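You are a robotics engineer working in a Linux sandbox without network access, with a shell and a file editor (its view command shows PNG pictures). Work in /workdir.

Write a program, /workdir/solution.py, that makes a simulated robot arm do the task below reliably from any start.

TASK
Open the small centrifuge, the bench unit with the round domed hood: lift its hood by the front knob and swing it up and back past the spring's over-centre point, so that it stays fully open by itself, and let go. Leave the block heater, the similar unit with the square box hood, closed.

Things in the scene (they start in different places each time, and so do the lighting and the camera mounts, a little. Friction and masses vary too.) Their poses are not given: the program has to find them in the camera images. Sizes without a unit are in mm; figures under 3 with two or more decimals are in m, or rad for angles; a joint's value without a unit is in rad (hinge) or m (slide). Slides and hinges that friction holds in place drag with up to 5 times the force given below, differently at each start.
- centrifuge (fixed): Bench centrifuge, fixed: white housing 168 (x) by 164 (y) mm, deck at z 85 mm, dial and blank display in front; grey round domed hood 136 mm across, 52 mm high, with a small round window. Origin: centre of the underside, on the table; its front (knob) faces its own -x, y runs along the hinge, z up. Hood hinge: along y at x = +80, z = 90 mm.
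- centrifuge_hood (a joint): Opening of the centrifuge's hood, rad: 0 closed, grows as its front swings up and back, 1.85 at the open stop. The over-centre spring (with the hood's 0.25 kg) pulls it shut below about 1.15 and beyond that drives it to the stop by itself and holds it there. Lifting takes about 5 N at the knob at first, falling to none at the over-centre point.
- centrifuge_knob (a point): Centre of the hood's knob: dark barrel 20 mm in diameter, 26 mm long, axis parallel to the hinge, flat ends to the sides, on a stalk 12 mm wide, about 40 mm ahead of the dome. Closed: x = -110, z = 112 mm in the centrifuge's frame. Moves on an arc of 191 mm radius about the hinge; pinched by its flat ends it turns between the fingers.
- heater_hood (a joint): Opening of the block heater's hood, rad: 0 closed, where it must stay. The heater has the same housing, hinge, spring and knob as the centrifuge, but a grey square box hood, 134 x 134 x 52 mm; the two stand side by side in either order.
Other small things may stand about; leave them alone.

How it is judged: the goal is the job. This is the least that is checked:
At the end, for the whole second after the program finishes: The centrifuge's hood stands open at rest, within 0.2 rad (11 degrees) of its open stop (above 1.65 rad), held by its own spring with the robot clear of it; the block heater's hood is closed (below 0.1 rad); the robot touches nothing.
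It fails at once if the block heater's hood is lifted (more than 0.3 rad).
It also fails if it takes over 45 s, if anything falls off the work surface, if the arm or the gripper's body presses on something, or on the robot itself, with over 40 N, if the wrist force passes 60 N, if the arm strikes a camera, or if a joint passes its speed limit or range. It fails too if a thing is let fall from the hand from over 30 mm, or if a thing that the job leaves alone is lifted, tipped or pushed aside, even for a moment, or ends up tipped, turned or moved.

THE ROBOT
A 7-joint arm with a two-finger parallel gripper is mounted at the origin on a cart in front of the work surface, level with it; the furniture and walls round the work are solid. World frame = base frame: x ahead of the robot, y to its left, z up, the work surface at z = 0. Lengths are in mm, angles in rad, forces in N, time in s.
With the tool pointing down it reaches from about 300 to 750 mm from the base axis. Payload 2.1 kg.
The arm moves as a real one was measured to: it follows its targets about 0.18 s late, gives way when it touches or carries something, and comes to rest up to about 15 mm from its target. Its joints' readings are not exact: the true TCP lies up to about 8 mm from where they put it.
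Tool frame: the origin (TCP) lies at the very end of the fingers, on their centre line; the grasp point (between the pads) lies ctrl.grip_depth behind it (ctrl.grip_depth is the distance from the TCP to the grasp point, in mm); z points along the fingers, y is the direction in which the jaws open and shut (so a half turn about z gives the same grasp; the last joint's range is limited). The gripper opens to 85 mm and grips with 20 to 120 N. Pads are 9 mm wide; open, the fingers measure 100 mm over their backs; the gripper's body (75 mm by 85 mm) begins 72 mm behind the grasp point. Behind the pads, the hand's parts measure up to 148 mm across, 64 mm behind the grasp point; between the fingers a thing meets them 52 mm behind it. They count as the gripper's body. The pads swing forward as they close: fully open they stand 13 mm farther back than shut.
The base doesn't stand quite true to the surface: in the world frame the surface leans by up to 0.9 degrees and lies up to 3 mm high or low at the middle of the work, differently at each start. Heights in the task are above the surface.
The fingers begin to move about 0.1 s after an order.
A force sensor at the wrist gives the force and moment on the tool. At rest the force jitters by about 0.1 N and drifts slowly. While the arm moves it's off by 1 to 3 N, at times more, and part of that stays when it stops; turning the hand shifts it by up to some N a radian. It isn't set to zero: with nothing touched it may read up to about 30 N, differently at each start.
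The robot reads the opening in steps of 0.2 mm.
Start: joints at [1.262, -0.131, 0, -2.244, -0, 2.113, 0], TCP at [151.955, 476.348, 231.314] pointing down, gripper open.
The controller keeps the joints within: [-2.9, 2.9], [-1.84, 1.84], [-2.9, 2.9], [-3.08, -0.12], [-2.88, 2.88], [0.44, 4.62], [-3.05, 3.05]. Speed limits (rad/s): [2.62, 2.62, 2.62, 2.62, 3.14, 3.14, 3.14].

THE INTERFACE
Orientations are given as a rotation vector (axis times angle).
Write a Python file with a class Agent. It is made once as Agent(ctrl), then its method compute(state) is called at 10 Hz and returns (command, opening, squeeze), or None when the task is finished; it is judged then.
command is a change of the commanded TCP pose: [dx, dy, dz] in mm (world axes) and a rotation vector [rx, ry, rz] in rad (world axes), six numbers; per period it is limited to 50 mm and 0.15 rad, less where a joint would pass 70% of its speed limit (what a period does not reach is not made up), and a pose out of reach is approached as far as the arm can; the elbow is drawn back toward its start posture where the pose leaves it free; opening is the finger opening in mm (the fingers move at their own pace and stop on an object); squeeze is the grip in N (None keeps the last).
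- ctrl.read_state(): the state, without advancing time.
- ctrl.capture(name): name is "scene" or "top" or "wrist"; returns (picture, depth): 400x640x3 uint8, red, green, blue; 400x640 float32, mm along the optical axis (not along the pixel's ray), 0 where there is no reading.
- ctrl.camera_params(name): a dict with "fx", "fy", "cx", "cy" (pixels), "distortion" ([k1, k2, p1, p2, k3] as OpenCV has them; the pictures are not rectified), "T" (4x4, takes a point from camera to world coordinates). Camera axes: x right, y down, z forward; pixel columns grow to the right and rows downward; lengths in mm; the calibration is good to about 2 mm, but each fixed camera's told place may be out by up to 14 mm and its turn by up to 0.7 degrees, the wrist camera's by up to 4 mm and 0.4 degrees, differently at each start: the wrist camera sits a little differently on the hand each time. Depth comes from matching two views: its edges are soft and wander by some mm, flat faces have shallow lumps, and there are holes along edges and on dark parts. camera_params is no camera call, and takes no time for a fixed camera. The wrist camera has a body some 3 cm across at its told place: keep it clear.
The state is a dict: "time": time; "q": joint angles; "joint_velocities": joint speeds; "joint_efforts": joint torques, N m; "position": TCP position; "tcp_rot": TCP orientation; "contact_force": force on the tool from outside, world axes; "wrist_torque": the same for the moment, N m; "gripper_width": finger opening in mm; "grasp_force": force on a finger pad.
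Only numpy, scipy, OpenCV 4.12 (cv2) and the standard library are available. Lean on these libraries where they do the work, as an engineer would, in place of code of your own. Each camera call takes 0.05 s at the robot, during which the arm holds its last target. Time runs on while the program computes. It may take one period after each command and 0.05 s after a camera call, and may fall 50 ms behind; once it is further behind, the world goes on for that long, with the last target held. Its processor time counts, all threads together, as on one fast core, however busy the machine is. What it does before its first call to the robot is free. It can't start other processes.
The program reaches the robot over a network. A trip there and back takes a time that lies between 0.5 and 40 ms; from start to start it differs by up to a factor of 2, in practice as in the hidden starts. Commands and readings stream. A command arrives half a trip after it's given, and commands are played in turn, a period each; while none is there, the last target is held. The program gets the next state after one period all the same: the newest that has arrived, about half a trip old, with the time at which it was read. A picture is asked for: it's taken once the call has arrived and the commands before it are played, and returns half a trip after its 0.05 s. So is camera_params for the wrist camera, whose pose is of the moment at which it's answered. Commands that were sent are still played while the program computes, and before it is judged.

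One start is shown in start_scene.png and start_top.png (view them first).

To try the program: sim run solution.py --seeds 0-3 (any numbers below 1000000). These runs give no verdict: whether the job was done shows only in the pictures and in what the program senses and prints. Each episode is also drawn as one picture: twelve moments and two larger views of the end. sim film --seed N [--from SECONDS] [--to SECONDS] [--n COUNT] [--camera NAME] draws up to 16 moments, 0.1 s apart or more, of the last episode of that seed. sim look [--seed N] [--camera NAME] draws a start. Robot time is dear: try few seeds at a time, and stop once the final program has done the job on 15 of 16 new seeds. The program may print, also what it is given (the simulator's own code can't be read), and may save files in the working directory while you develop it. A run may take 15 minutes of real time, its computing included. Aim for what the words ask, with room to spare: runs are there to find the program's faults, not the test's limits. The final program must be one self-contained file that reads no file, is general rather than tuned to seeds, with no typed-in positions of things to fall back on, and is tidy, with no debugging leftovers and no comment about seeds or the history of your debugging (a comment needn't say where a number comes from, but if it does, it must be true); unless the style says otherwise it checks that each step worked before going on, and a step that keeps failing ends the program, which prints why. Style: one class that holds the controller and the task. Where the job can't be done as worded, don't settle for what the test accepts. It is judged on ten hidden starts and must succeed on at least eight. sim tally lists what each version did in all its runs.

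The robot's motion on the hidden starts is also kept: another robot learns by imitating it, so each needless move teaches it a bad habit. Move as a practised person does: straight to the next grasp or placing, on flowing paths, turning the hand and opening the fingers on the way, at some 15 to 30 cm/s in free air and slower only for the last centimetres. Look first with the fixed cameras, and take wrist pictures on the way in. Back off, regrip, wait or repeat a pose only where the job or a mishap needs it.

View /workdir/start_scene.png

View /workdir/start_top.png

```bash
cd /workdir; ls -la; sim --help; sim run --help; sim look --help; sim film --help; nproc; python3 -V
```

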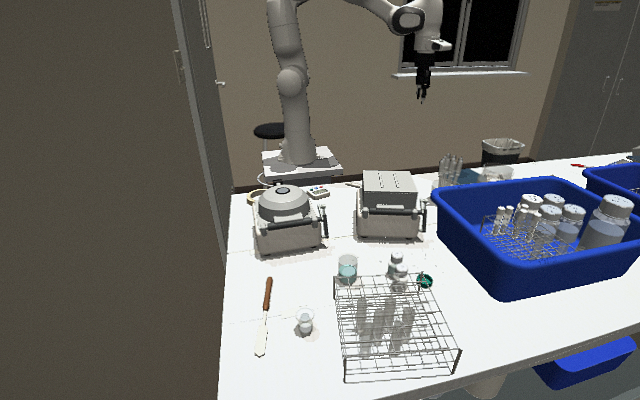

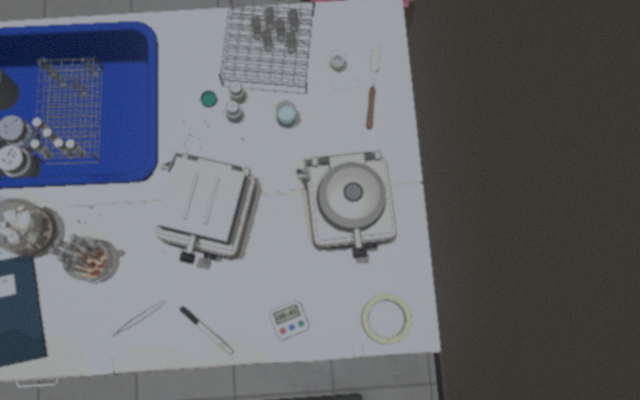

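```text
total 792
drwxr-xr-x  3 agent agent   4096 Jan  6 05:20 .
drwxr-xr-x 23 root  root    4096 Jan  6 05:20 ..
drwxr-xr-x  2 agent agent   4096 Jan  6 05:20 pics
-rw-r--r--  1 agent agent 428791 Jan  1  1970 start_scene.png
-rw-r--r--  1 agent agent 366807 Jan  1  1970 start_top.png
usage: sim [-h] {run,look,film,tally} ...

positional arguments:
  {run,look,film,tally}

options:
  -h, --help            show this help message and exit
usage: sim run [-h] [--seeds SEEDS] [--film] program

positional arguments:
  program

options:
  -h, --help     show this help message and exit
  --seeds SEEDS
  --film
usage: sim look [-h] [--seed SEED] [--camera CAMERA]

options:
  -h, --help       show this help message and exit
  --seed SEED
  --camera CAMERA
usage: sim film [-h] [--seed SEED] [--from START] [--to STOP] [--n N]
                [--camera CAMERA]

options:
  -h, --help       show this help message and exit
  --seed SEED
  --from START
  --to STOP
  --n N
  --camera CAMERA
4
Python 3.13.15
```

```bash
cd /workdir; for s in 1 2 3 4 5 6; do sim look --seed $s --camera top; sim look --seed $s --camera scene; done; sim look --seed 1 --camera wrist; ls pics; sim tally
```

```text
picture: /workdir/pics/look_1.png
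picture: /workdir/pics/look_2.png
picture: /workdir/pics/look_3.png
picture: /workdir/pics/look_4.png
picture: /workdir/pics/look_5.png
picture: /workdir/pics/look_6.png
picture: /workdir/pics/look_7.png
picture: /workdir/pics/look_8.png
picture: /workdir/pics/look_9.png
picture: /workdir/pics/look_10.png
picture: /workdir/pics/look_11.png
picture: /workdir/pics/look_12.png
picture: /workdir/pics/look_13.png
look_1.png
look_10.png
look_11.png
look_12.png
look_13.png
look_2.png
look_3.png
look_4.png
look_5.png
look_6.png
look_7.png
look_8.png
look_9.png
no runs yet
```

```bash
cd /workdir; python3 -c "
import cv2,numpy as np
im=[cv2.imread(f'pics/look_{i}.png') for i in range(1,14)]
print(im[0].shape)
cv2.imwrite('m.png',np.vstack([np.hstack(im[i:i+3]) for i in range(0,12,3)]))"
```

View /workdir/m.png

View /workdir/pics/look_13.png

```text
(400, 640, 3)
```

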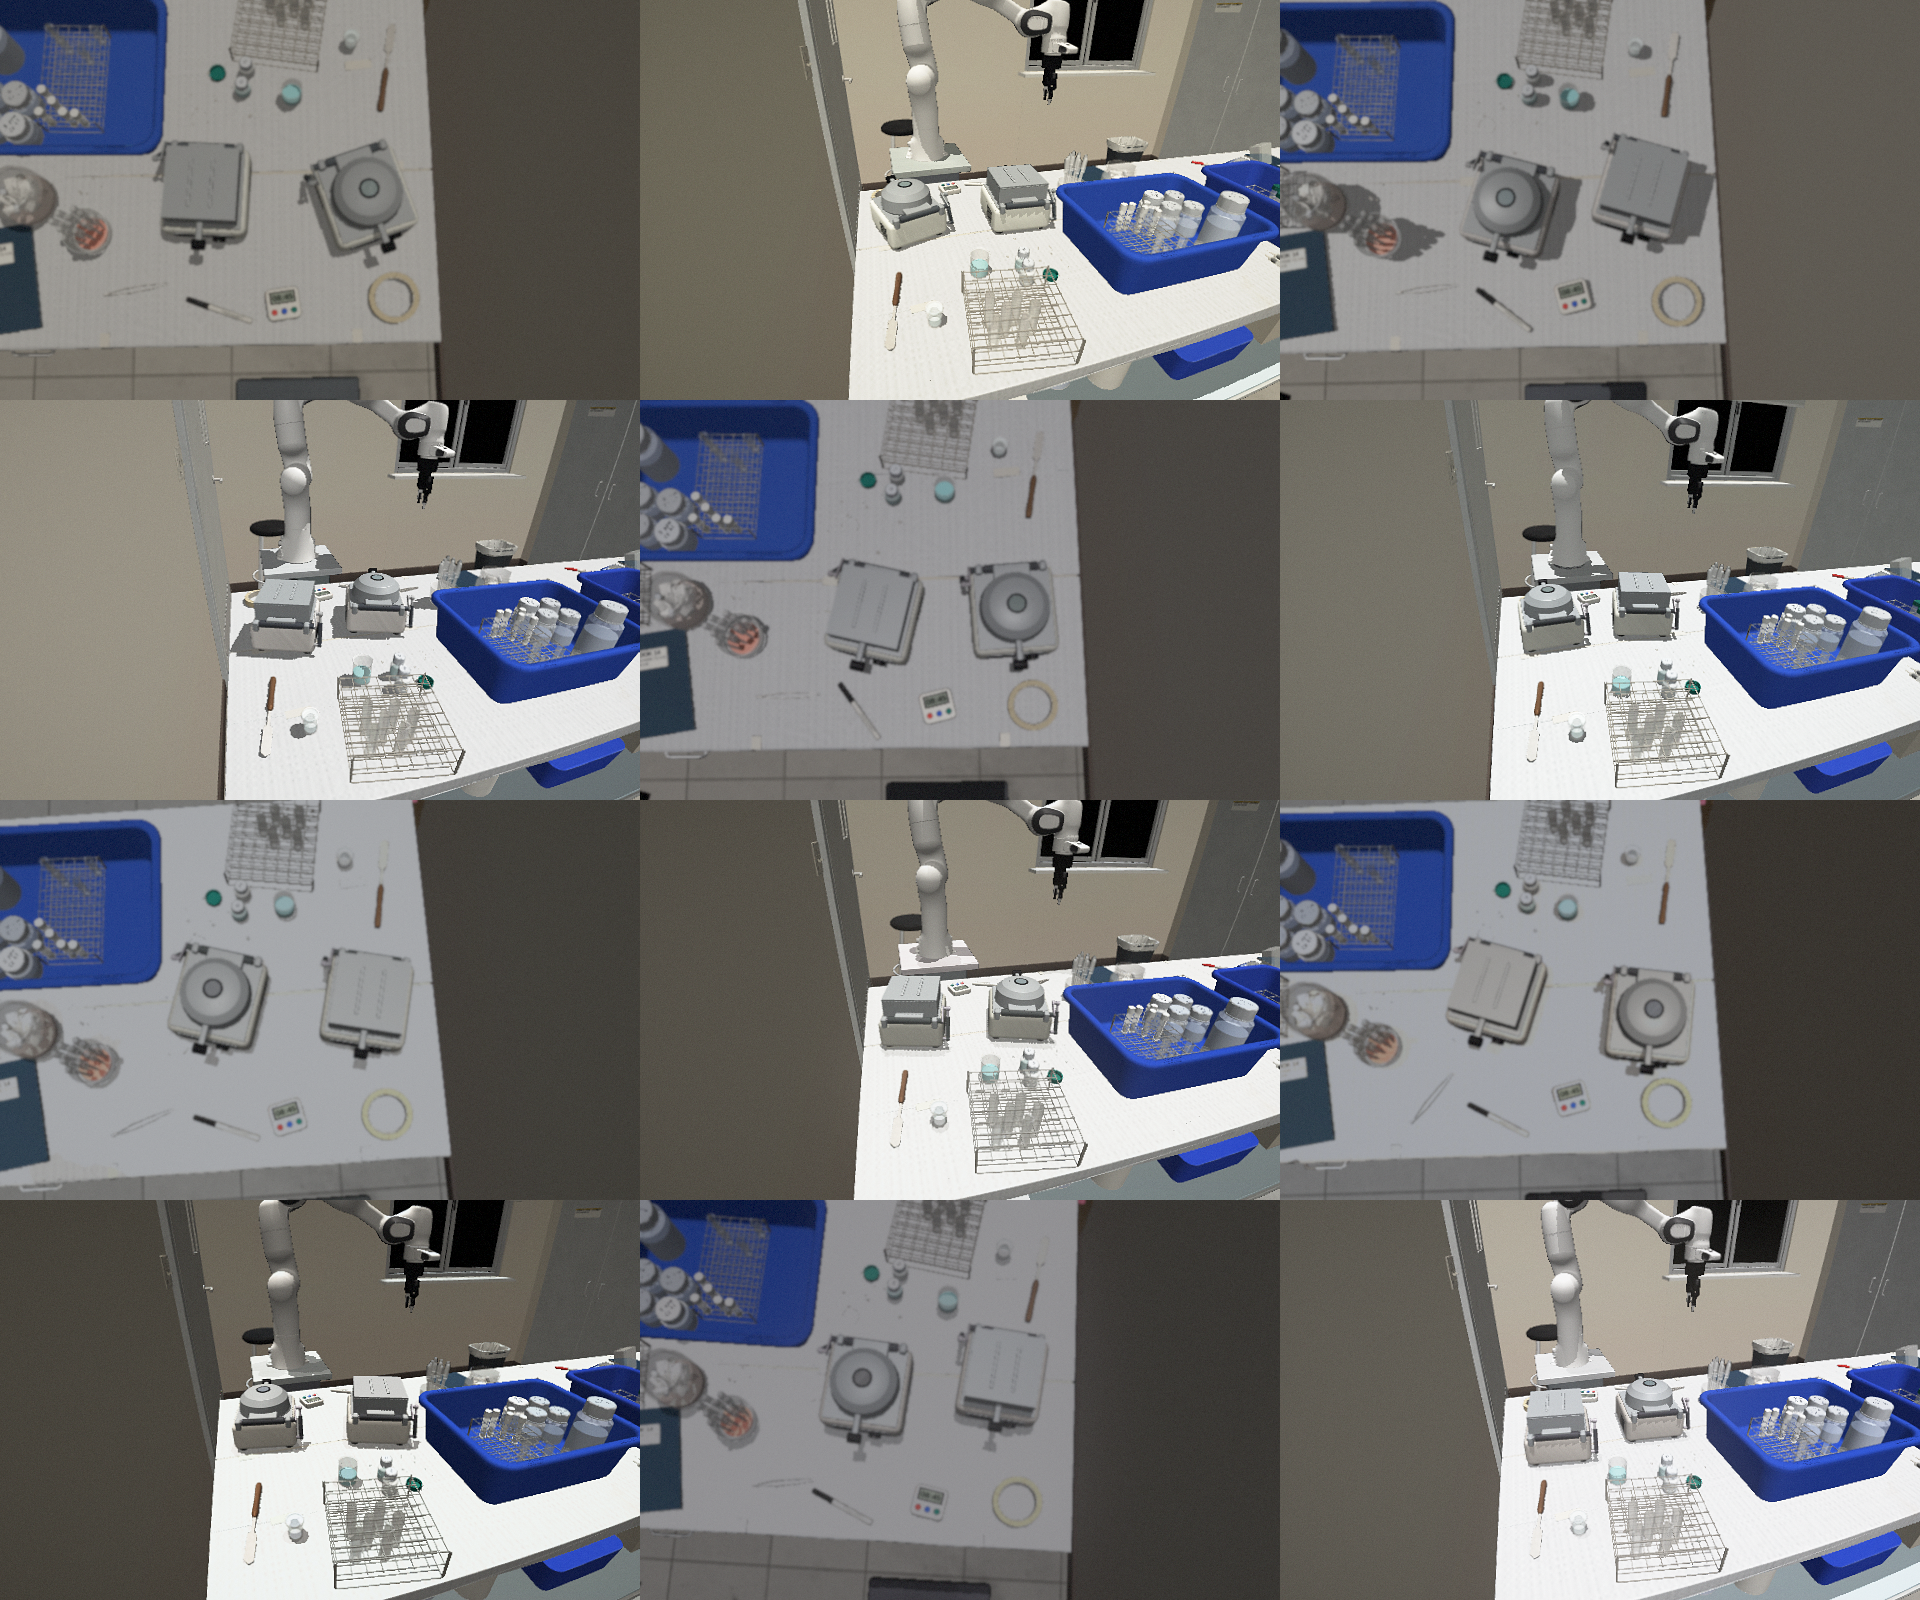

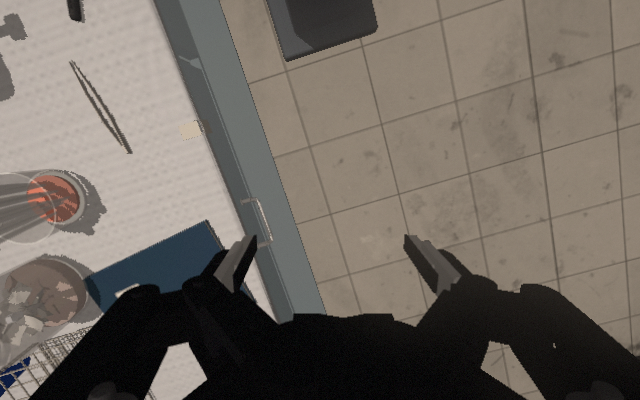

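```bash
cd /workdir; mkdir -p d; cat > grab.py <<'E'
import numpy as np, pickle, os, time
class Agent:
    def __init__(s,c): s.c=c
    def compute(s,st):
        D={'st':st,'gd':s.c.grip_depth}
        for n in ('top','scene','wrist'):
            D[n]=s.c.capture(n)+(s.c.camera_params(n),)
        k=len(os.listdir('/workdir/d'))
        pickle.dump(D,open(f'/workdir/d/g{k}.pkl','wb'))
        np.set_printoptions(precision=3,suppress=True)
        print(k,st,D['gd'],[D[n][2] for n in ('top','scene','wrist')])
E
sim run grab.py --seeds 0-5; ls d
```

```text
seed 0: ran (1.57 s)
  peaks (forces smoothed over 0.04 s; joint_speed as a share of its limit): {'wrist_N': 0.04, 'joint_speed': 0.0}
  printed:
    2 {'time': 0.0, 'q': array([ 1.262, -0.132,  0.   , -2.243, -0.   ,  2.112,  0.   ]), 'joint_velocities': array([-0.001, -0.001, -0.001, -0.   ,  0.   ,  0.002,  0.   ]), 'joint_efforts': array([ -0.079, -26.288,  -0.211,  22.904,   0.685,   2.325,   0.16 ]), 'position': array([152.084, 476.743, 232.066]), 'tcp_rot': array([-2.536, -1.853, -0.002]), 'contact_force': array([  9.363,  18.407, -30.858]), 'wrist_torque': array([ 0.467, -0.589, -0.211]), 'grasp_force': 0.0, 'gripper_width': 85.44} 18.700000000000003 [{'fx': 695.8768211348149, 'fy': 695.8768211348149, 'cx': 303.8260812715829, 'cy': 200.15772771361807, 'distortion': array([-0.023,  0.   ,  0.   ,  0.   ,  0.   ]), 'T': array([[  -0.01 ,   -0.978,    0.206,  304.768],
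           [  -1.   ,    0.011,    0.006,   -5.943],
           [  -0.008,   -0.206,   -0.978, 1383.904],
           [   0.   ,    0.   ,    0.   ,    1.   ]])}, {'fx': 312.06583587803993, 'fy': 312.06583587803993, 'cx': 318.6953567797731, 'cy': 200.45485466171422, 'distortion': array([-0.061,  0.   ,  0.   ,  0.   ,  0.   ]), 'T': array([[   0.239,    0.44 ,   -0.866, 1286.907],
           [   0.971,   -0.116,    0.21 , -207.225],
           [  -0.008,   -0.891,   -0.455,  497.494],
           [   0.   ,    0.   ,    0.   ,    1.   ]])}, {'fx': 292.09949321375757, 'fy': 292.09949321375757, 'cx': 315.6915765441858, 'cy': 190.67224603025022, 'distortion': array([0.006, 0.   , 0.   , 0.   , 0.   ]), 'T': array([[ -0.952,   0.295,   0.075, 141.609],
           [  0.305,   0.924,   0.233, 407.606],
           [ -0.   ,   0.245,  -0.97 , 402.506],
           [  0.   ,   0.   ,   0.   ,   1.   ]])}]
seed 1: ran (1.58 s)
  peaks (forces smoothed over 0.04 s; joint_speed as a share of its limit): {'wrist_N': 0.04, 'joint_speed': 0.0}
  printed:
    1 {'time': 0.0, 'q': array([ 1.262, -0.132,  0.   , -2.243,  0.   ,  2.112, -0.   ]), 'joint_velocities': array([-0.001, -0.001,  0.001,  0.   ,  0.   ,  0.001,  0.   ]), 'joint_efforts': array([ -0.32 , -25.946,  -0.481,  23.008,   0.69 ,   2.354,   0.16 ]), 'position': array([152.081, 476.748, 232.058]), 'tcp_rot': array([-2.536, -1.853, -0.002]), 'contact_force': array([  2.854, -17.255,  -7.949]), 'wrist_torque': array([-0.2  ,  0.052, -0.196]), 'grasp_force': 0.0, 'gripper_width': 85.44} 18.700000000000003 [{'fx': 695.8768211348149, 'fy': 695.8768211348149, 'cx': 303.8260812715829, 'cy': 200.15772771361807, 'distortion': array([-0.023,  0.   ,  0.   ,  0.   ,  0.   ]), 'T': array([[  -0.019,   -0.985,    0.171,  311.327],
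           [  -1.   ,    0.019,   -0.002,   -0.934],
           [  -0.001,   -0.171,   -0.985, 1373.308],
           [   0.   ,    0.   ,    0.   ,    1.   ]])}, {'fx': 312.06583587803993, 'fy': 312.06583587803993, 'cx': 318.6953567797731, 'cy': 200.45485466171422, 'distortion': array([-0.061,  0.   ,  0.   ,  0.   ,  0.   ]), 'T': array([[   0.239,    0.463,   -0.853, 1312.456],
           [   0.971,   -0.113,    0.211, -181.942],
           [   0.001,   -0.879,   -0.477,  482.34 ],
           [   0.   ,    0.   ,    0.   ,    1.   ]])}, {'fx': 292.09949321375757, 'fy': 292.09949321375757, 'cx': 315.6915765441858, 'cy': 190.67224603025022, 'distortion': array([0.006, 0.   , 0.   , 0.   , 0.   ]), 'T': array([[ -0.952,   0.295,   0.075, 141.608],
           [  0.305,   0.924,   0.233, 407.608],
           [ -0.   ,   0.245,  -0.97 , 402.505],
           [  0.   ,   0.   ,   0.   ,   1.   ]])}]
seed 2: ran (1.57 s)
  peaks (forces smoothed over 0.04 s; joint_speed as a share of its limit): {'wrist_N': 0.07, 'joint_speed': 0.0}
  printed:
    3 {'time': 0.0, 'q': array([ 1.262, -0.132,  0.   , -2.243, -0.   ,  2.112,  0.   ]), 'joint_velocities': array([ 0.001,  0.   ,  0.   , -0.001,  0.001,  0.   ,  0.   ]), 'joint_efforts': array([ -0.02 , -26.364,  -0.15 ,  22.88 ,   0.686,   2.319,   0.153]), 'position': array([152.086, 476.75 , 232.064]), 'tcp_rot': array([-2.536, -1.853, -0.002]), 'contact_force': array([ -0.696,  -6.816, -26.403]), 'wrist_torque': array([ 0.209,  0.375, -0.103]), 'grasp_force': 0.0, 'gripper_width': 85.44} 18.700000000000003 [{'fx': 695.8768211348149, 'fy': 695.8768211348149, 'cx': 303.8260812715829, 'cy': 200.15772771361807, 'distortion': array([-0.023,  0.   ,  0.   ,  0.   ,  0.   ]), 'T': array([[  -0.026,   -0.978,    0.208,  283.863],
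           [  -0.999,    0.029,    0.015,  -28.057],
           [  -0.02 ,   -0.208,   -0.978, 1406.622],
           [   0.   ,    0.   ,    0.   ,    1.   ]])}, {'fx': 312.06583587803993, 'fy': 312.06583587803993, 'cx': 318.6953567797731, 'cy': 200.45485466171422, 'distortion': array([-0.061,  0.   ,  0.   ,  0.   ,  0.   ]), 'T': array([[   0.221,    0.479,   -0.85 , 1278.235],
           [   0.975,   -0.084,    0.206, -202.089],
           [   0.027,   -0.874,   -0.486,  496.628],
           [   0.   ,    0.   ,    0.   ,    1.   ]])}, {'fx': 292.09949321375757, 'fy': 292.09949321375757, 'cx': 315.6915765441858, 'cy': 190.67224603025022, 'distortion': array([0.006, 0.   , 0.   , 0.   , 0.   ]), 'T': array([[ -0.952,   0.295,   0.075, 141.623],
           [  0.305,   0.924,   0.233, 407.603],
           [ -0.   ,   0.245,  -0.97 , 402.507],
           [  0.   ,   0.   ,   0.   ,   1.   ]])}]
seed 3: ran (1.59 s)
  peaks (forces smoothed over 0.04 s; joint_speed as a share of its limit): {'wrist_N': 0.04, 'joint_speed': 0.0}
  printed:
    0 {'time': 0.0, 'q': array([ 1.262, -0.132, -0.   , -2.243,  0.   ,  2.112,  0.   ]), 'joint_velocities': array([ 0.   ,  0.001, -0.   ,  0.   ,  0.   , -0.   , -0.   ]), 'joint_efforts': array([  0.351, -26.304,   0.26 ,  22.891,   0.694,   2.326,   0.159]), 'position': array([152.122, 476.734, 232.063]), 'tcp_rot': array([-2.536, -1.853, -0.002]), 'contact_force': array([ 8.599, -0.211,  0.459]), 'wrist_torque': array([-0.001, -0.115, -0.066]), 'grasp_force': 0.0, 'gripper_width': 85.44} 18.700000000000003 [{'fx': 695.8768211348149, 'fy': 695.8768211348149, 'cx': 303.8260812715829, 'cy': 200.15772771361807, 'distortion': array([-0.023,  0.   ,  0.   ,  0.   ,  0.   ]), 'T': array([[  -0.012,   -0.979,    0.205,  281.078],
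           [  -1.   ,    0.013,    0.003,  -19.377],
           [  -0.005,   -0.205,   -0.979, 1394.848],
           [   0.   ,    0.   ,    0.   ,    1.   ]])}, {'fx': 312.06583587803993, 'fy': 312.06583587803993, 'cx': 318.6953567797731, 'cy': 200.45485466171422, 'distortion': array([-0.061,  0.   ,  0.   ,  0.   ,  0.   ]), 'T': array([[   0.232,    0.478,   -0.847, 1284.181],
           [   0.972,   -0.092,    0.214, -185.617],
           [   0.024,   -0.873,   -0.487,  509.829],
           [   0.   ,    0.   ,    0.   ,    1.   ]])}, {'fx': 292.09949321375757, 'fy': 292.09949321375757, 'cx': 315.6915765441858, 'cy': 190.67224603025022, 'distortion': array([0.006, 0.   , 0.   , 0.   , 0.   ]), 'T': array([[ -0.952,   0.295,   0.075, 141.645],
           [  0.305,   0.924,   0.233, 407.593],
           [ -0.   ,   0.245,  -0.97 , 402.506],
           [  0.   ,   0.   ,   0.   ,   1.   ]])}]
seed 4: ran (1.61 s)
  peaks (forces smoothed over 0.04 s; joint_speed as a share of its limit): {'wrist_N': 0.03, 'joint_speed': 0.0}
  printed:
    5 {'time': 0.0, 'q': array([ 1.262, -0.132,  0.   , -2.243,  0.   ,  2.112, -0.   ]), 'joint_velocities': array([-0.   , -0.001, -0.001,  0.   ,  0.   ,  0.   ,  0.   ]), 'joint_efforts': array([ -0.214, -25.94 ,  -0.372,  23.008,   0.686,   2.361,   0.152]), 'position': array([152.079, 476.753, 232.064]), 'tcp_rot': array([-2.536, -1.853, -0.002]), 'contact_force': array([-21.201,  -1.613,  -6.505]), 'wrist_torque': array([ 0.029,  0.661, -0.234]), 'grasp_force': 0.0, 'gripper_width': 85.44} 18.700000000000003 [{'fx': 695.8768211348149, 'fy': 695.8768211348149, 'cx': 303.8260812715829, 'cy': 200.15772771361807, 'distortion': array([-0.023,  0.   ,  0.   ,  0.   ,  0.   ]), 'T': array([[  -0.077,   -0.977,    0.2  ,  310.151],
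           [  -0.997,    0.077,   -0.012,   -1.402],
           [  -0.004,   -0.2  ,   -0.98 , 1368.558],
           [   0.   ,    0.   ,    0.   ,    1.   ]])}, {'fx': 312.06583587803993, 'fy': 312.06583587803993, 'cx': 318.6953567797731, 'cy': 200.45485466171422, 'distortion': array([-0.061,  0.   ,  0.   ,  0.   ,  0.   ]), 'T': array([[   0.205,    0.481,   -0.852, 1301.926],
           [   0.979,   -0.102,    0.178, -173.673],
           [  -0.002,   -0.871,   -0.491,  517.353],
           [   0.   ,    0.   ,    0.   ,    1.   ]])}, {'fx': 292.09949321375757, 'fy': 292.09949321375757, 'cx': 315.6915765441858, 'cy': 190.67224603025022, 'distortion': array([0.006, 0.   , 0.   , 0.   , 0.   ]), 'T': array([[ -0.952,   0.295,   0.075, 141.607],
           [  0.305,   0.924,   0.233, 407.607],
           [ -0.   ,   0.245,  -0.97 , 402.505],
           [  0.   ,   0.   ,   0.   ,   1.   ]])}]
seed 5: ran (1.59 s)
  peaks (forces smoothed over 0.04 s; joint_speed as a share of its limit): {'wrist_N': 0.05, 'joint_speed': 0.0}
  printed:
    4 {'time': 0.0, 'q': array([ 1.262, -0.132,  0.   , -2.243,  0.   ,  2.112, -0.   ]), 'joint_velocities': array([-0.   , -0.001,  0.   ,  0.   ,  0.   , -0.001, -0.001]), 'joint_efforts': array([ -0.109, -26.409,  -0.248,  22.86 ,   0.68 ,   2.314,   0.163]), 'position': array([152.078, 476.74 , 232.06 ]), 'tcp_rot': array([-2.536, -1.853, -0.002]), 'contact_force': array([  4.383, -21.712,  -4.184]), 'wrist_torque': array([-1.262, -0.431,  0.923]), 'grasp_force': 0.0, 'gripper_width': 85.44} 18.700000000000003 [{'fx': 695.8768211348149, 'fy': 695.8768211348149, 'cx': 303.8260812715829, 'cy': 200.15772771361807, 'distortion': array([-0.023,  0.   ,  0.   ,  0.   ,  0.   ]), 'T': array([[  -0.042,   -0.976,    0.215,  275.442],
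           [  -0.999,    0.044,    0.007,  -24.264],
           [  -0.016,   -0.215,   -0.977, 1394.866],
           [   0.   ,    0.   ,    0.   ,    1.   ]])}, {'fx': 312.06583587803993, 'fy': 312.06583587803993, 'cx': 318.6953567797731, 'cy': 200.45485466171422, 'distortion': array([-0.061,  0.   ,  0.   ,  0.   ,  0.   ]), 'T': array([[   0.232,    0.446,   -0.864, 1297.632],
           [   0.973,   -0.112,    0.204, -176.699],
           [  -0.006,   -0.888,   -0.46 ,  491.4  ],
           [   0.   ,    0.   ,    0.   ,    1.   ]])}, {'fx': 292.09949321375757, 'fy': 292.09949321375757, 'cx': 315.6915765441858, 'cy': 190.67224603025022, 'distortion': array([0.006, 0.   , 0.   , 0.   , 0.   ]), 'T': array([[ -0.952,   0.295,   0.075, 141.615],
           [  0.305,   0.924,   0.233, 407.606],
           [ -0.   ,   0.245,  -0.97 , 402.506],
           [  0.   ,   0.   ,   0.   ,   1.   ]])}]
6 run
g0.pkl
g1.pkl
g2.pkl
g3.pkl
g4.pkl
g5.pkl
```

```bash
cd /workdir; cat > lib.py <<'E'
import numpy as np, cv2, pickle
def cloud(depth,p):
    K=np.array([[p['fx'],0,p['cx']],[0,p['fy'],p['cy']],[0,0,1]])
    v,u=np.mgrid[:400,:640]
    n=cv2.undistortPoints(np.stack([u,v],-1).reshape(-1,1,2).astype(np.float32),K,np.array(p['distortion'])).reshape(400,640,2)
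    P=np.dstack([n*depth[...,None],depth])
    return P@p['T'][:3,:3].T+p['T'][:3,3]
def hm(P,ok,img,res=2):
    P=P[ok];c=img[ok]
    r=((900-P[:,0])/res).astype(int);cc=((400-P[:,1])/res).astype(int)
    m=(r>=0)&(r<700/res)&(cc>=0)&(cc<900/res)
    H=np.full((int(700/res),int(900/res)),-50.);np.maximum.at(H,(r[m],cc[m]),P[m,2])
    return cv2.applyColorMap(np.clip((H+30)*1.2,0,255).astype(np.uint8),cv2.COLORMAP_TURBO)
E
python3 -c "
from lib import *
rows=[]
for k in range(4):
    D=pickle.load(open(f'd/g{k}.pkl','rb'));r=[]
    for n in ('top','scene'):
        i,d,p=D[n];P=cloud(d,p);r.append(hm(P,d>0,i))
    i,d,p=D['top'];P=cloud(d,p)
    z=cv2.applyColorMap(np.clip((P[...,2]+30)*1.2,0,255).astype(np.uint8),cv2.COLORMAP_TURBO);z[d==0]=0
    r.append(z[:350]);r.append(i[:350,100:500,::-1])
    rows.append(np.hstack(r))
cv2.imwrite('m.png',np.vstack(rows))
"
```

View /workdir/m.png

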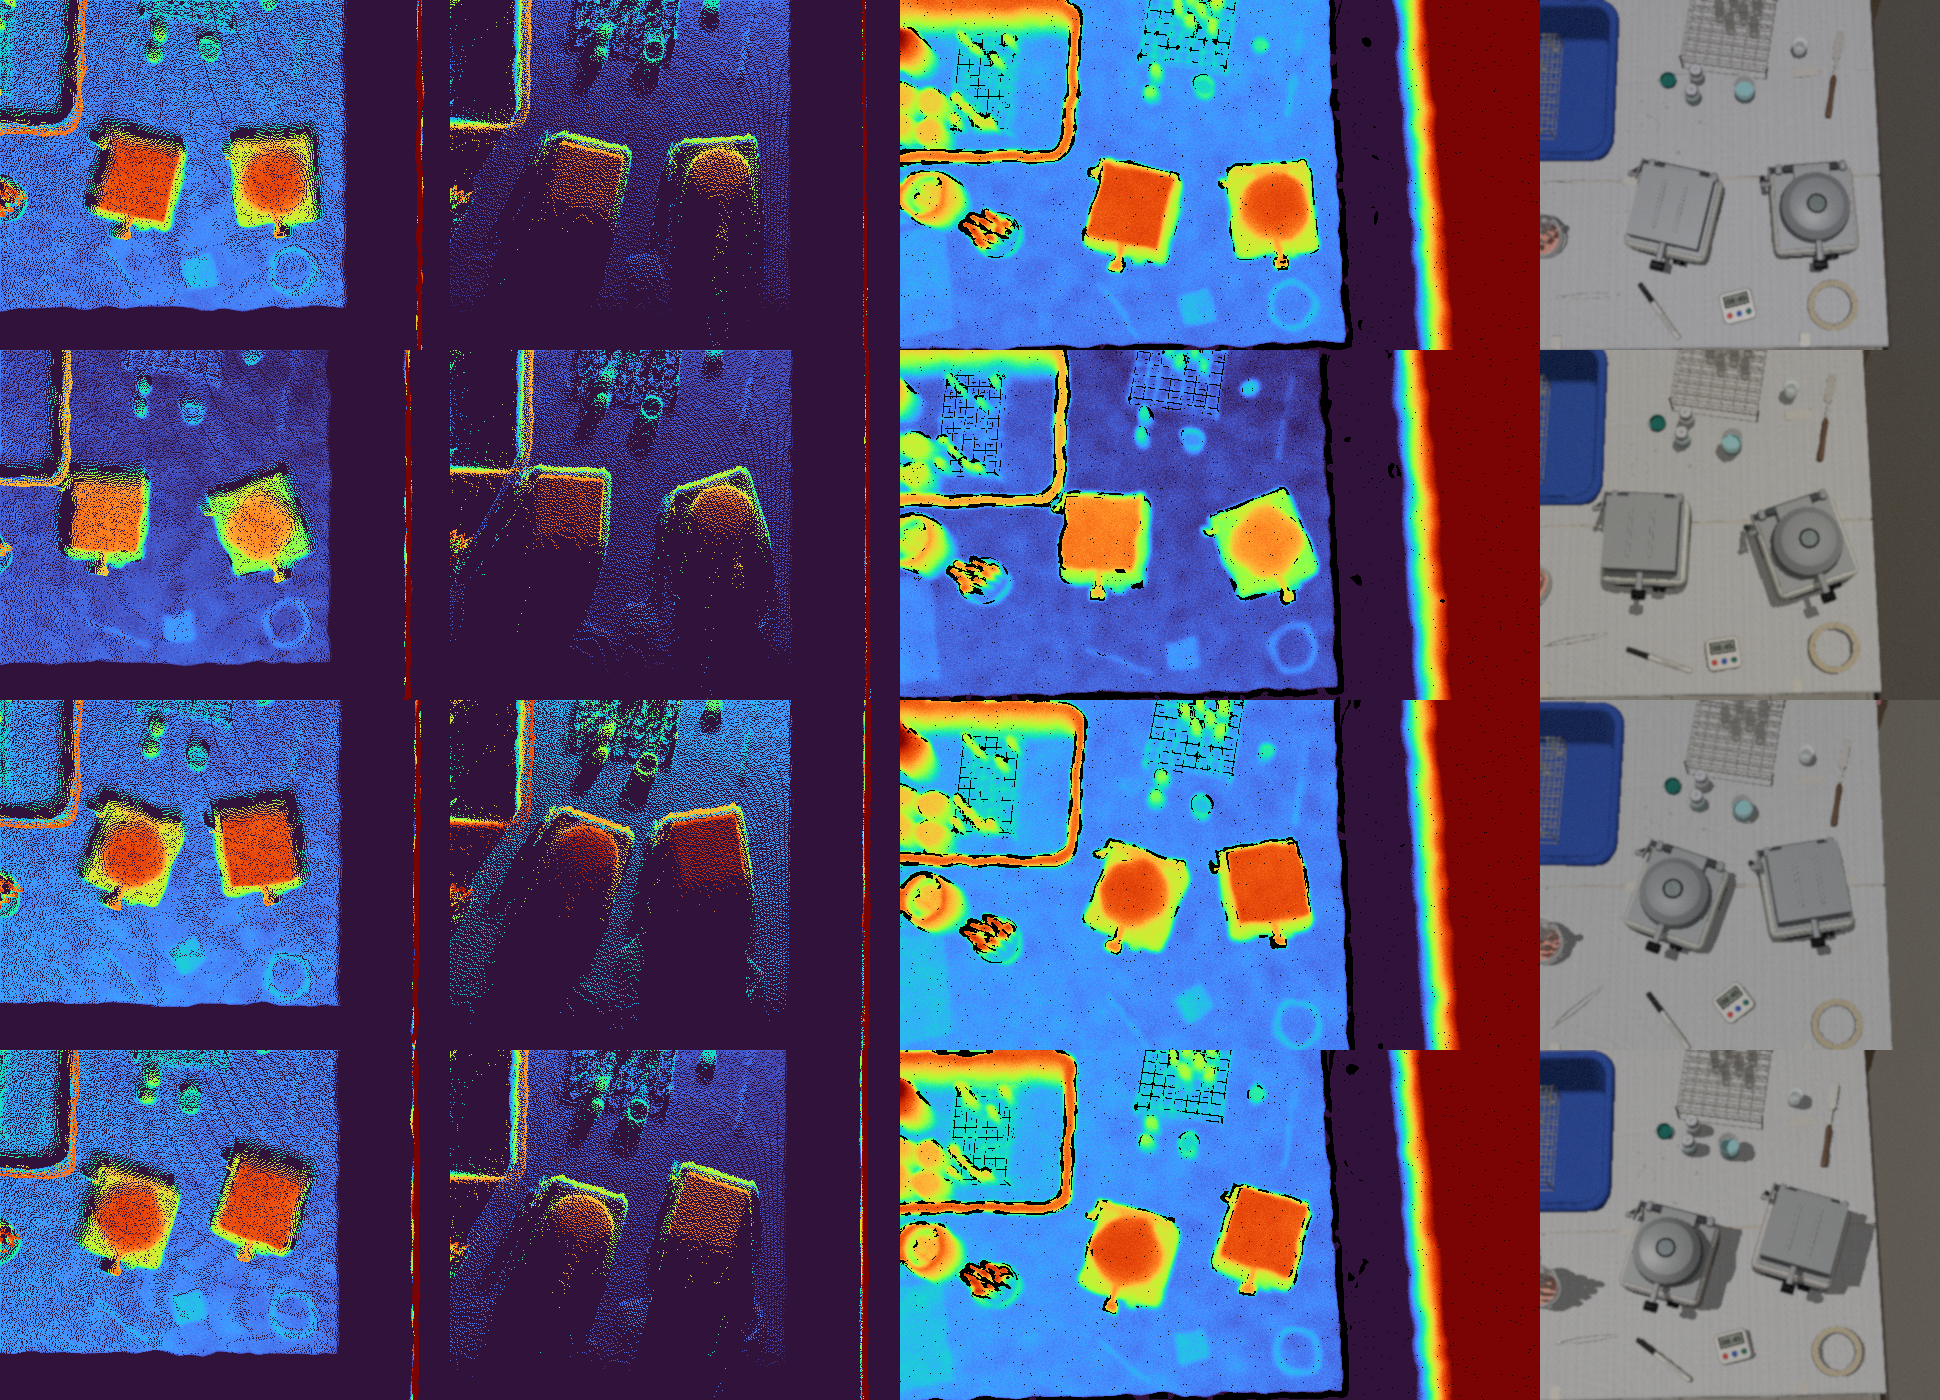

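```bash
cd /workdir; cat > fk.py <<'E'
import numpy as np
from scipy.spatial.transform import Rotation as R
from scipy.optimize import least_squares
a=[0,0,0,82.5,-82.5,0,88];d=[333,0,316,0,384,0,0];al=np.array([0,-1,1,1,-1,1,1])*np.pi/2
def fk(q,L=0):
    T=np.eye(4)
    for i in range(7):
        c,s,ca,sa=np.cos(q[i]),np.sin(q[i]),np.cos(al[i]),np.sin(al[i])
        T=T@np.array([[c,-s,0,a[i]],[s*ca,c*ca,-sa,-sa*d[i]],[s*sa,c*sa,ca,ca*d[i]],[0,0,0,1]])
    T[:3,3]+=T[:3,2]*L
    return T
q0=np.array([1.262,-0.131,0,-2.244,0,2.113,0])
T=fk(q0);L=T[2,3]-231.314;print(L,fk(q0,L))
for phi in (0,.2,.35,.5):
  for (x,y,yaw) in ((500,100,-.35),(570,-190,-.35),(570,-190,.35),(570,140,.35)):
    out=[]
    for th in (0,1.85):
        Rz=R.from_euler('z',yaw);k=np.array([x,y,0])+Rz.apply([80-191*np.cos(th+.115),0,90+191*np.sin(th+.115)])
        Rt=Rz*R.from_euler('y',-phi)*R.from_euler('x',np.pi)
        def f(q):
            T=fk(q,L-18.7);return np.r_[T[:3,3]-k,300*(R.from_matrix(T[:3,:3])*Rt.inv()).as_rotvec(),q[2]]
        r=least_squares(f,np.r_[0,q0[1:]]);out.append((r.x.round(2),round(r.cost,1)))
    print(phi,x,y,yaw,*out)
E
python3 fk.py
python3 -c "
from lib import *
im=[]
for k in range(6):
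    D=pickle.load(open(f'd/g{k}.pkl','rb'));i,d,p=D['top'];P=cloud(d,p)
    z=cv2.applyColorMap(np.clip((P[...,2]-40)*2.2,0,255).astype(np.uint8),cv2.COLORMAP_TURBO);z[d==0]=0
    im.append(np.hstack([z[120:290,140:440],i[120:290,140:440,::-1]]))
cv2.imwrite('m.png',cv2.resize(np.hstack([np.vstack(im[:3]),np.vstack(im[3:])]),None,fx=1.6,fy=1.6))
"
```

View /workdir/m.png

```text
298.2688326787826 [[ 3.03912117e-01  9.52700071e-01  7.53369062e-17  1.51959625e+02]
 [ 9.52700071e-01 -3.03912117e-01 -1.90788865e-16  4.76361216e+02]
 [-1.58140502e-16  1.21415374e-16 -1.00000000e+00  2.31314000e+02]
 [ 0.00000000e+00  0.00000000e+00  0.00000000e+00  1.00000000e+00]]
0 500 100 -0.35 (array([ 0.33, -0.12,  0.  , -2.65, -0.  ,  2.52,  0.68]), np.float64(0.0)) (array([ 0.07,  0.29, -0.  , -1.66, -0.  ,  1.95,  0.42]), np.float64(0.0))
0 570 -190 -0.35 (array([-0.32,  0.06, -0.  , -2.42, -0.  ,  2.48,  0.03]), np.float64(0.0)) (array([-0.33,  0.75, -0.  , -0.94, -0.  ,  1.69,  0.02]), np.float64(0.0))
0 570 -190 0.35 (array([-0.45,  0.13,  0.  , -2.32,  0.  ,  2.45, -0.8 ]), np.float64(0.0)) (array([-0.19,  0.6 ,  0.  , -1.19, -0.  ,  1.79, -0.54]), np.float64(0.0))
0 570 140 0.35 (array([ 0.22,  0.03,  0.  , -2.46, -0.  ,  2.49, -0.13]), np.float64(0.0)) (array([ 0.26,  0.66,  0.  , -1.09, -0.  ,  1.75, -0.09]), np.float64(0.0))
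0.2 500 100 -0.35 (array([ 0.36, -0.19, -0.  , -2.78, -0.32,  2.72,  0.99]), np.float64(0.0)) (array([ 0.1 ,  0.16,  0.  , -1.9 , -0.11,  2.24,  0.51]), np.float64(0.0))
0.2 570 -190 -0.35 (array([-0.31, -0.02, -0.  , -2.6 , -0.02,  2.78,  0.05]), np.float64(0.0)) (array([-0.33,  0.49, -0.  , -1.41, -0.01,  2.11,  0.03]), np.float64(0.0))
0.2 570 -190 0.35 (array([-0.49,  0.08,  0.  , -2.44,  0.31,  2.63, -1.1 ]), np.float64(0.0)) (array([-0.22,  0.42,  0.  , -1.51,  0.13,  2.1 , -0.63]), np.float64(0.0))
0.2 570 140 0.35 (array([ 0.21, -0.05,  0.  , -2.64,  0.08,  2.79, -0.21]), np.float64(0.0)) (array([ 0.26,  0.44,  0.  , -1.49,  0.02,  2.14, -0.1 ]), np.float64(0.0))
0.35 500 100 -0.35 (array([ 0.35, -0.21,  0.  , -2.83, -0.73,  2.81,  1.37]), np.float64(0.0)) (array([ 0.12,  0.08,  0.  , -2.05, -0.24,  2.44,  0.63]), np.float64(0.0))
0.35 570 -190 -0.35 (array([-0.32, -0.04, -0.  , -2.73, -0.08,  3.03,  0.1 ]), np.float64(0.0)) (array([-0.33,  0.38, -0.  , -1.65, -0.01,  2.38,  0.03]), np.float64(0.0))
0.35 570 -190 0.35 (array([-0.5 ,  0.06, -0.  , -2.5 ,  0.66,  2.71, -1.43]), np.float64(0.0)) (array([-0.24,  0.34,  0.  , -1.7 ,  0.26,  2.31, -0.74]), np.float64(0.0))
0.35 570 140 0.35 (array([ 0.25, -0.07, -0.  , -2.76,  0.3 ,  3.03, -0.39]), np.float64(0.0)) (array([ 0.26,  0.34, -0.  , -1.71,  0.05,  2.4 , -0.12]), np.float64(0.0))
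0.5 500 100 -0.35 (array([ 0.36, -0.21, -0.  , -2.83, -1.2 ,  2.8 ,  1.82]), np.float64(0.0)) (array([ 0.12,  0.03, -0.  , -2.18, -0.45,  2.62,  0.81]), np.float64(0.0))
0.5 570 -190 -0.35 (array([-0.18, -0.01,  0.  , -2.8 ,  0.51,  3.31, -0.36]), np.float64(0.0)) (array([-0.33,  0.31, -0.  , -1.83, -0.02,  2.64,  0.04]), np.float64(0.0))
0.5 570 -190 0.35 (array([-0.52,  0.05,  0.  , -2.51,  1.04,  2.7 , -1.79]), np.float64(0.0)) (array([-0.25,  0.28,  0.  , -1.84,  0.46,  2.49, -0.92]), np.float64(0.0))
0.5 570 140 0.35 (array([ 1.25, -0.11, -1.08, -2.86, -0.02,  3.3 , -0.19]), np.float64(0.6)) (array([ 0.26,  0.27, -0.  , -1.89,  0.1 ,  2.66, -0.17]), np.float64(0.0))
```

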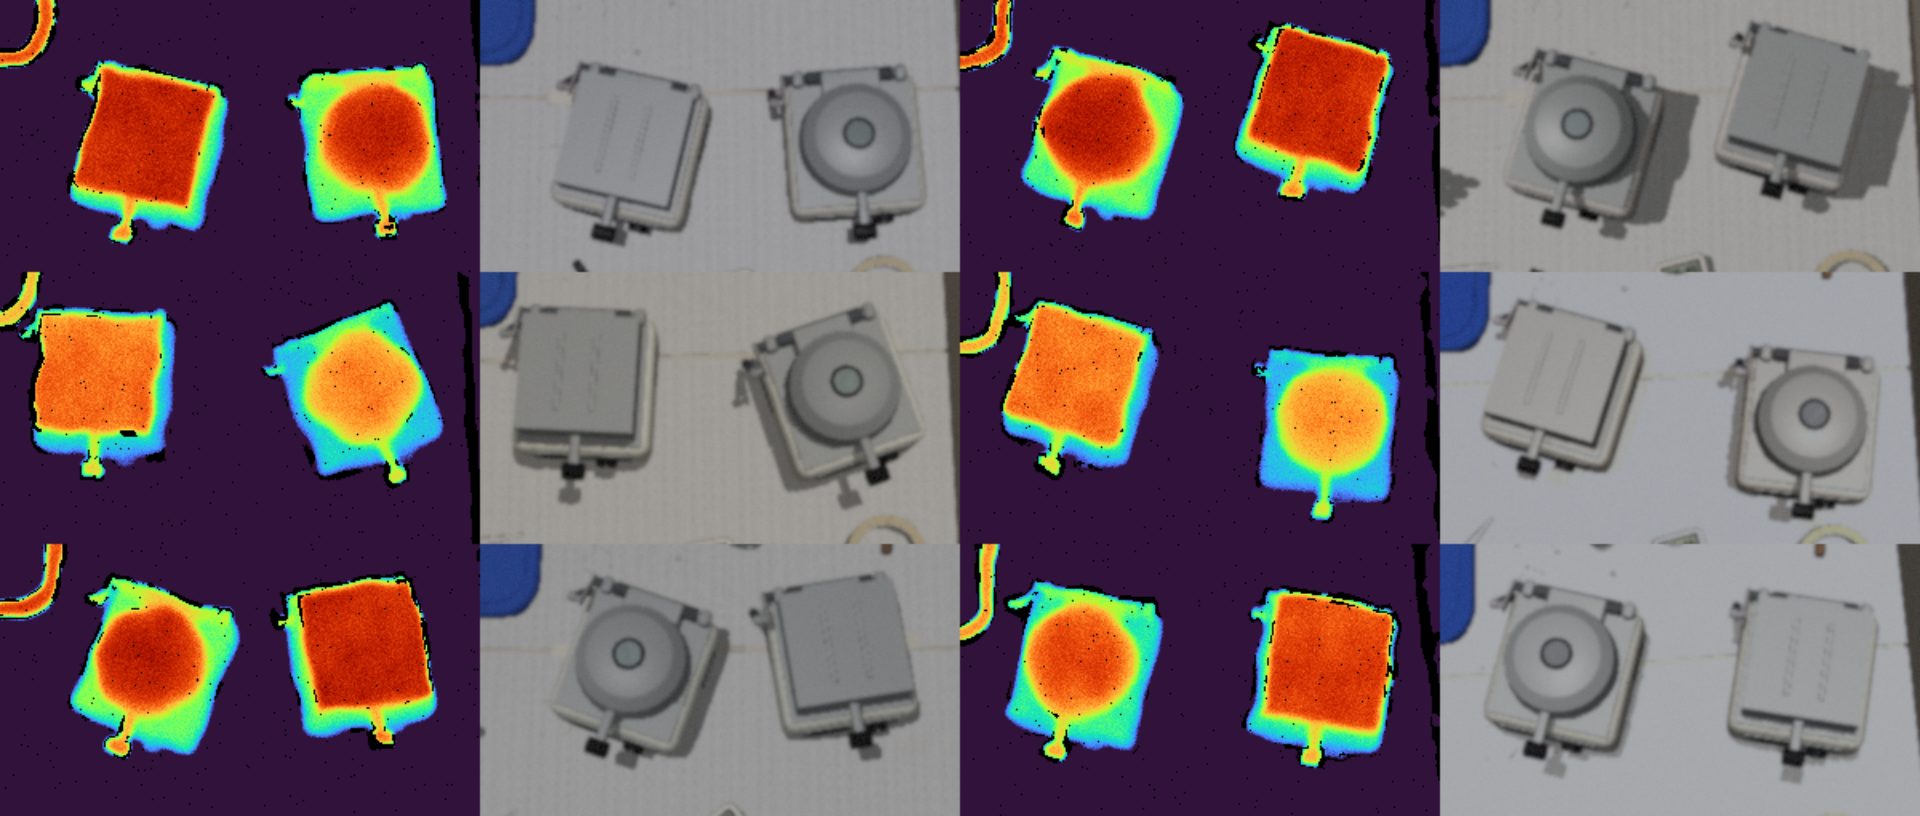

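```bash
cd /workdir; cat > coarse.py <<'E'
import numpy as np, cv2
from scipy import ndimage
from scipy.optimize import least_squares
from lib import cloud
def coarse(depth,p,verbose=False):
    P=cloud(depth,p)[depth>0]
    P=P[(np.hypot(P[:,0],P[:,1])<850)&(P[:,0]>200)&(np.abs(P[:,2]-60)<110)]
    low=P[np.abs(P[:,2])<40][::25]
    A=np.c_[low[:,:2],np.ones(len(low))]
    pl=least_squares(lambda c:A@c-low[:,2],[0,0,np.median(low[:,2])],loss='cauchy',f_scale=2.).x
    h=P[:,2]-P[:,:2]@pl[:2]-pl[2]
    cell=3.;o=P[:,:2].min(0);ij=((P[:,:2]-o)/cell).astype(int)
    H=np.zeros(ij.max(0)+1,np.float32);np.maximum.at(H,tuple(ij.T),h)
    m=cv2.morphologyEx(((H>108)&(H<160)).astype(np.uint8),cv2.MORPH_CLOSE,np.ones((3,3),np.uint8))
    m=cv2.morphologyEx(m,cv2.MORPH_OPEN,cv2.getStructuringElement(cv2.MORPH_ELLIPSE,(13,13)))
    out=[]
    for c in cv2.findContours(m,cv2.RETR_EXTERNAL,cv2.CHAIN_APPROX_NONE)[0]:
        area=cv2.contourArea(c);_,r=cv2.minEnclosingCircle(c);M=cv2.moments(c)
        ctr=o+cell*(np.array([M['m01'],M['m10']])/M['m00']+.5)
        d=P[:,:2]-ctr;rr=np.hypot(*d.T)
        k=(rr>80)&(rr<125)&(h>103)&(h<135)&(d@ctr<-.6*rr*np.linalg.norm(ctr))
        yaw=np.median(np.arctan2(-d[k,1],-d[k,0])) if k.any() else np.nan
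        if verbose: print(ctr.round(),'dia',round(2*cell*np.sqrt(area/np.pi)),'round',round(area/np.pi/r/r,2),'yaw',round(yaw,3),k.sum(),'top',np.median(h[rr<25]).round(1),pl.round(3))
        if 110<2*cell*np.sqrt(area/np.pi)<170: out.append((area/np.pi/r/r,ctr,yaw))
    _,ctr,yaw=max(out,key=lambda t:t[0])
    return np.r_[ctr,ctr@pl[:2]+pl[2]],yaw
if __name__=='__main__':
    import pickle
    for k in range(6):
        D=pickle.load(open(f'd/g{k}.pkl','rb'));print(k);coarse(*D['top'][1:],True)
E
python3 coarse.py
(cat lib.py; sed -e '/from lib/d' -e '/^if __name__/,$d' coarse.py; cat <<'E'
from scipy.spatial.transform import Rotation as R
class Agent:
    def __init__(s,c): s.c=c; s.g=s.run()
    def compute(s,st):
        s.st=st; s.log.append((st,s.p.copy())) if hasattr(s,'p') else 0
        return next(s.g,None)
    def go(s,p,r,n):
        p0,r0=s.p,s.r
        for i in range(1,n+1):
            u=i/n;u=u*u*(3-2*u)
            pn=p0+(p-p0)*u;rn=R.from_rotvec((r*r0.inv()).as_rotvec()*u)*r0
            c=np.r_[pn-s.p,(rn*s.r.inv()).as_rotvec()];s.p,s.r=pn,rn
            yield c,60,None
    def shot(s,tag):
        a=s.c.read_state();im=s.c.capture('wrist');b=s.c.read_state();p=s.c.camera_params('wrist');c=s.c.read_state()
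        s.shots.append((tag,im,p,a,b,c,s.st))
    def run(s):
        s.log=[];s.shots=[]
        s.p=s.st['position'].copy();s.r=R.from_rotvec(s.st['tcp_rot'])
        top=s.c.capture('top')+(s.c.camera_params('top'),);s.shot('start')
        o,yaw=coarse(*top[1:],True)
        Rz=R.from_euler('z',yaw);r=Rz*R.from_euler('y',-.2)*R.from_euler('x',np.pi);z=r.apply([0,0,1])
        k=o+Rz.apply([-110,0,112])
        for d,n in((130,30),(80,8),(45,8)):
            yield from s.go(k-z*d,r,n)
            for i in range(8): yield np.zeros(6),60,None
            s.shot(d);print(d,(s.st['position']-s.p).round(1),(R.from_rotvec(s.st['tcp_rot'])*s.r.inv()).as_rotvec().round(3))
        for i,c in enumerate(s.go(k-z*130+[0,80,0],r,10)):
            yield c
            if i==6: s.shot('moving')
        for i in range(8): yield np.zeros(6),60,None
        pickle.dump(dict(top=top,o=o,yaw=yaw,shots=s.shots,log=s.log),open(f'/workdir/d/w{int(o[0])}_{int(o[1])}.pkl','wb'))
E
) > probe.py; sim run probe.py --seeds 0-2; ls d
```

```text
0
[ 536. -148.] dia 129 round 0.86 yaw 0.073 92 top 139.4 [ 0.012 -0.001  0.037]
[539. 122.] dia 155 round 0.7 yaw -0.174 232 top 138.9 [ 0.012 -0.001  0.037]
1
[568. 186.] dia 153 round 0.74 yaw -0.029 214 top 139.5 [-0.014  0.009 -3.2  ]
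[ 548. -120.] dia 131 round 0.83 yaw 0.321 118 top 138.9 [-0.014  0.009 -3.2  ]
2
[ 603. -118.] dia 155 round 0.76 yaw 0.135 241 top 139.9 [-3.000e-03  1.400e-02  8.219e+00]
[590. 131.] dia 128 round 0.82 yaw -0.316 117 top 139.1 [-3.000e-03  1.400e-02  8.219e+00]
3
[ 590. -124.] dia 156 round 0.71 yaw -0.304 323 top 139.5 [0.007 0.016 3.378]
[563. 137.] dia 133 round 0.85 yaw -0.287 113 top 138.8 [0.007 0.016 3.378]
4
[600. 159.] dia 159 round 0.69 yaw -0.208 277 top 138.2 [-2.0000e-03  1.5000e-02 -1.1035e+01]
[ 534. -144.] dia 130 round 0.89 yaw -0.169 118 top 138.4 [-2.0000e-03  1.5000e-02 -1.1035e+01]
5
[595. 147.] dia 128 round 0.82 yaw -0.307 112 top 137.2 [-1.100e-02  2.000e-03  6.461e+00]
[ 569. -139.] dia 156 round 0.72 yaw -0.266 366 top 138.8 [-1.100e-02  2.000e-03  6.461e+00]
seed 0: ran (10.87 s, 0.11 s of it while the program computed)
  peaks (forces smoothed over 0.04 s; joint_speed as a share of its limit): {'wrist_N': 1.29, 'joint_speed': 0.14}
  printed:
    [ 603. -118.] dia 155 round 0.76 yaw 0.135 241 top 139.9 [-3.000e-03  1.400e-02  8.219e+00]
    [590. 131.] dia 128 round 0.82 yaw -0.316 117 top 139.1 [-3.000e-03  1.400e-02  8.219e+00]
    130 [-6.2 -2.2 -1.4] [0.002 0.013 0.012]
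    80 [ 1.5 -0.3  1.1] [-0.005  0.014  0.005]
    45 [0.9 0.5 1.3] [-0.     0.016  0.004]
seed 1: ran (10.87 s, 0.1 s of it while the program computed)
  peaks (forces smoothed over 0.04 s; joint_speed as a share of its limit): {'wrist_N': 1.2, 'joint_speed': 0.27}
  printed:
    [568. 186.] dia 153 round 0.74 yaw -0.029 214 top 139.5 [-0.014  0.009 -3.2  ]
    [ 548. -120.] dia 131 round 0.83 yaw 0.321 118 top 138.9 [-0.014  0.009 -3.2  ]
    130 [-4.4  2.5 -0.9] [-0.005  0.01  -0.016]
    80 [ 1.2 -1.5  3.5] [-0.008  0.014 -0.016]
    45 [ 1.  -0.8  2.2] [-0.006  0.016 -0.014]
seed 2: ran (10.82 s, 0.07 s of it while the program computed)
  peaks (forces smoothed over 0.04 s; joint_speed as a share of its limit): {'wrist_N': 1.32, 'joint_speed': 0.14}
  printed:
    [ 590. -124.] dia 156 round 0.71 yaw -0.304 323 top 139.5 [0.007 0.016 3.378]
    [563. 137.] dia 133 round 0.85 yaw -0.287 113 top 138.8 [0.007 0.016 3.378]
    130 [-4.8 -2.2 -0.6] [0.001 0.012 0.012]
    80 [ 1.5 -0.5  1.3] [-0.006  0.013  0.005]
    45 [1.  0.3 1.5] [-0.002  0.015  0.003]
seed 0 drawn, picture: /workdir/pics/film_9_0.png
seed 1 drawn, picture: /workdir/pics/film_9_1.png
seed 2 drawn, picture: /workdir/pics/film_9_2.png
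3 run
g0.pkl
g1.pkl
g2.pkl
g3.pkl
g4.pkl
g5.pkl
w547_-120.pkl
w562_136.pkl
w590_131.pkl
```

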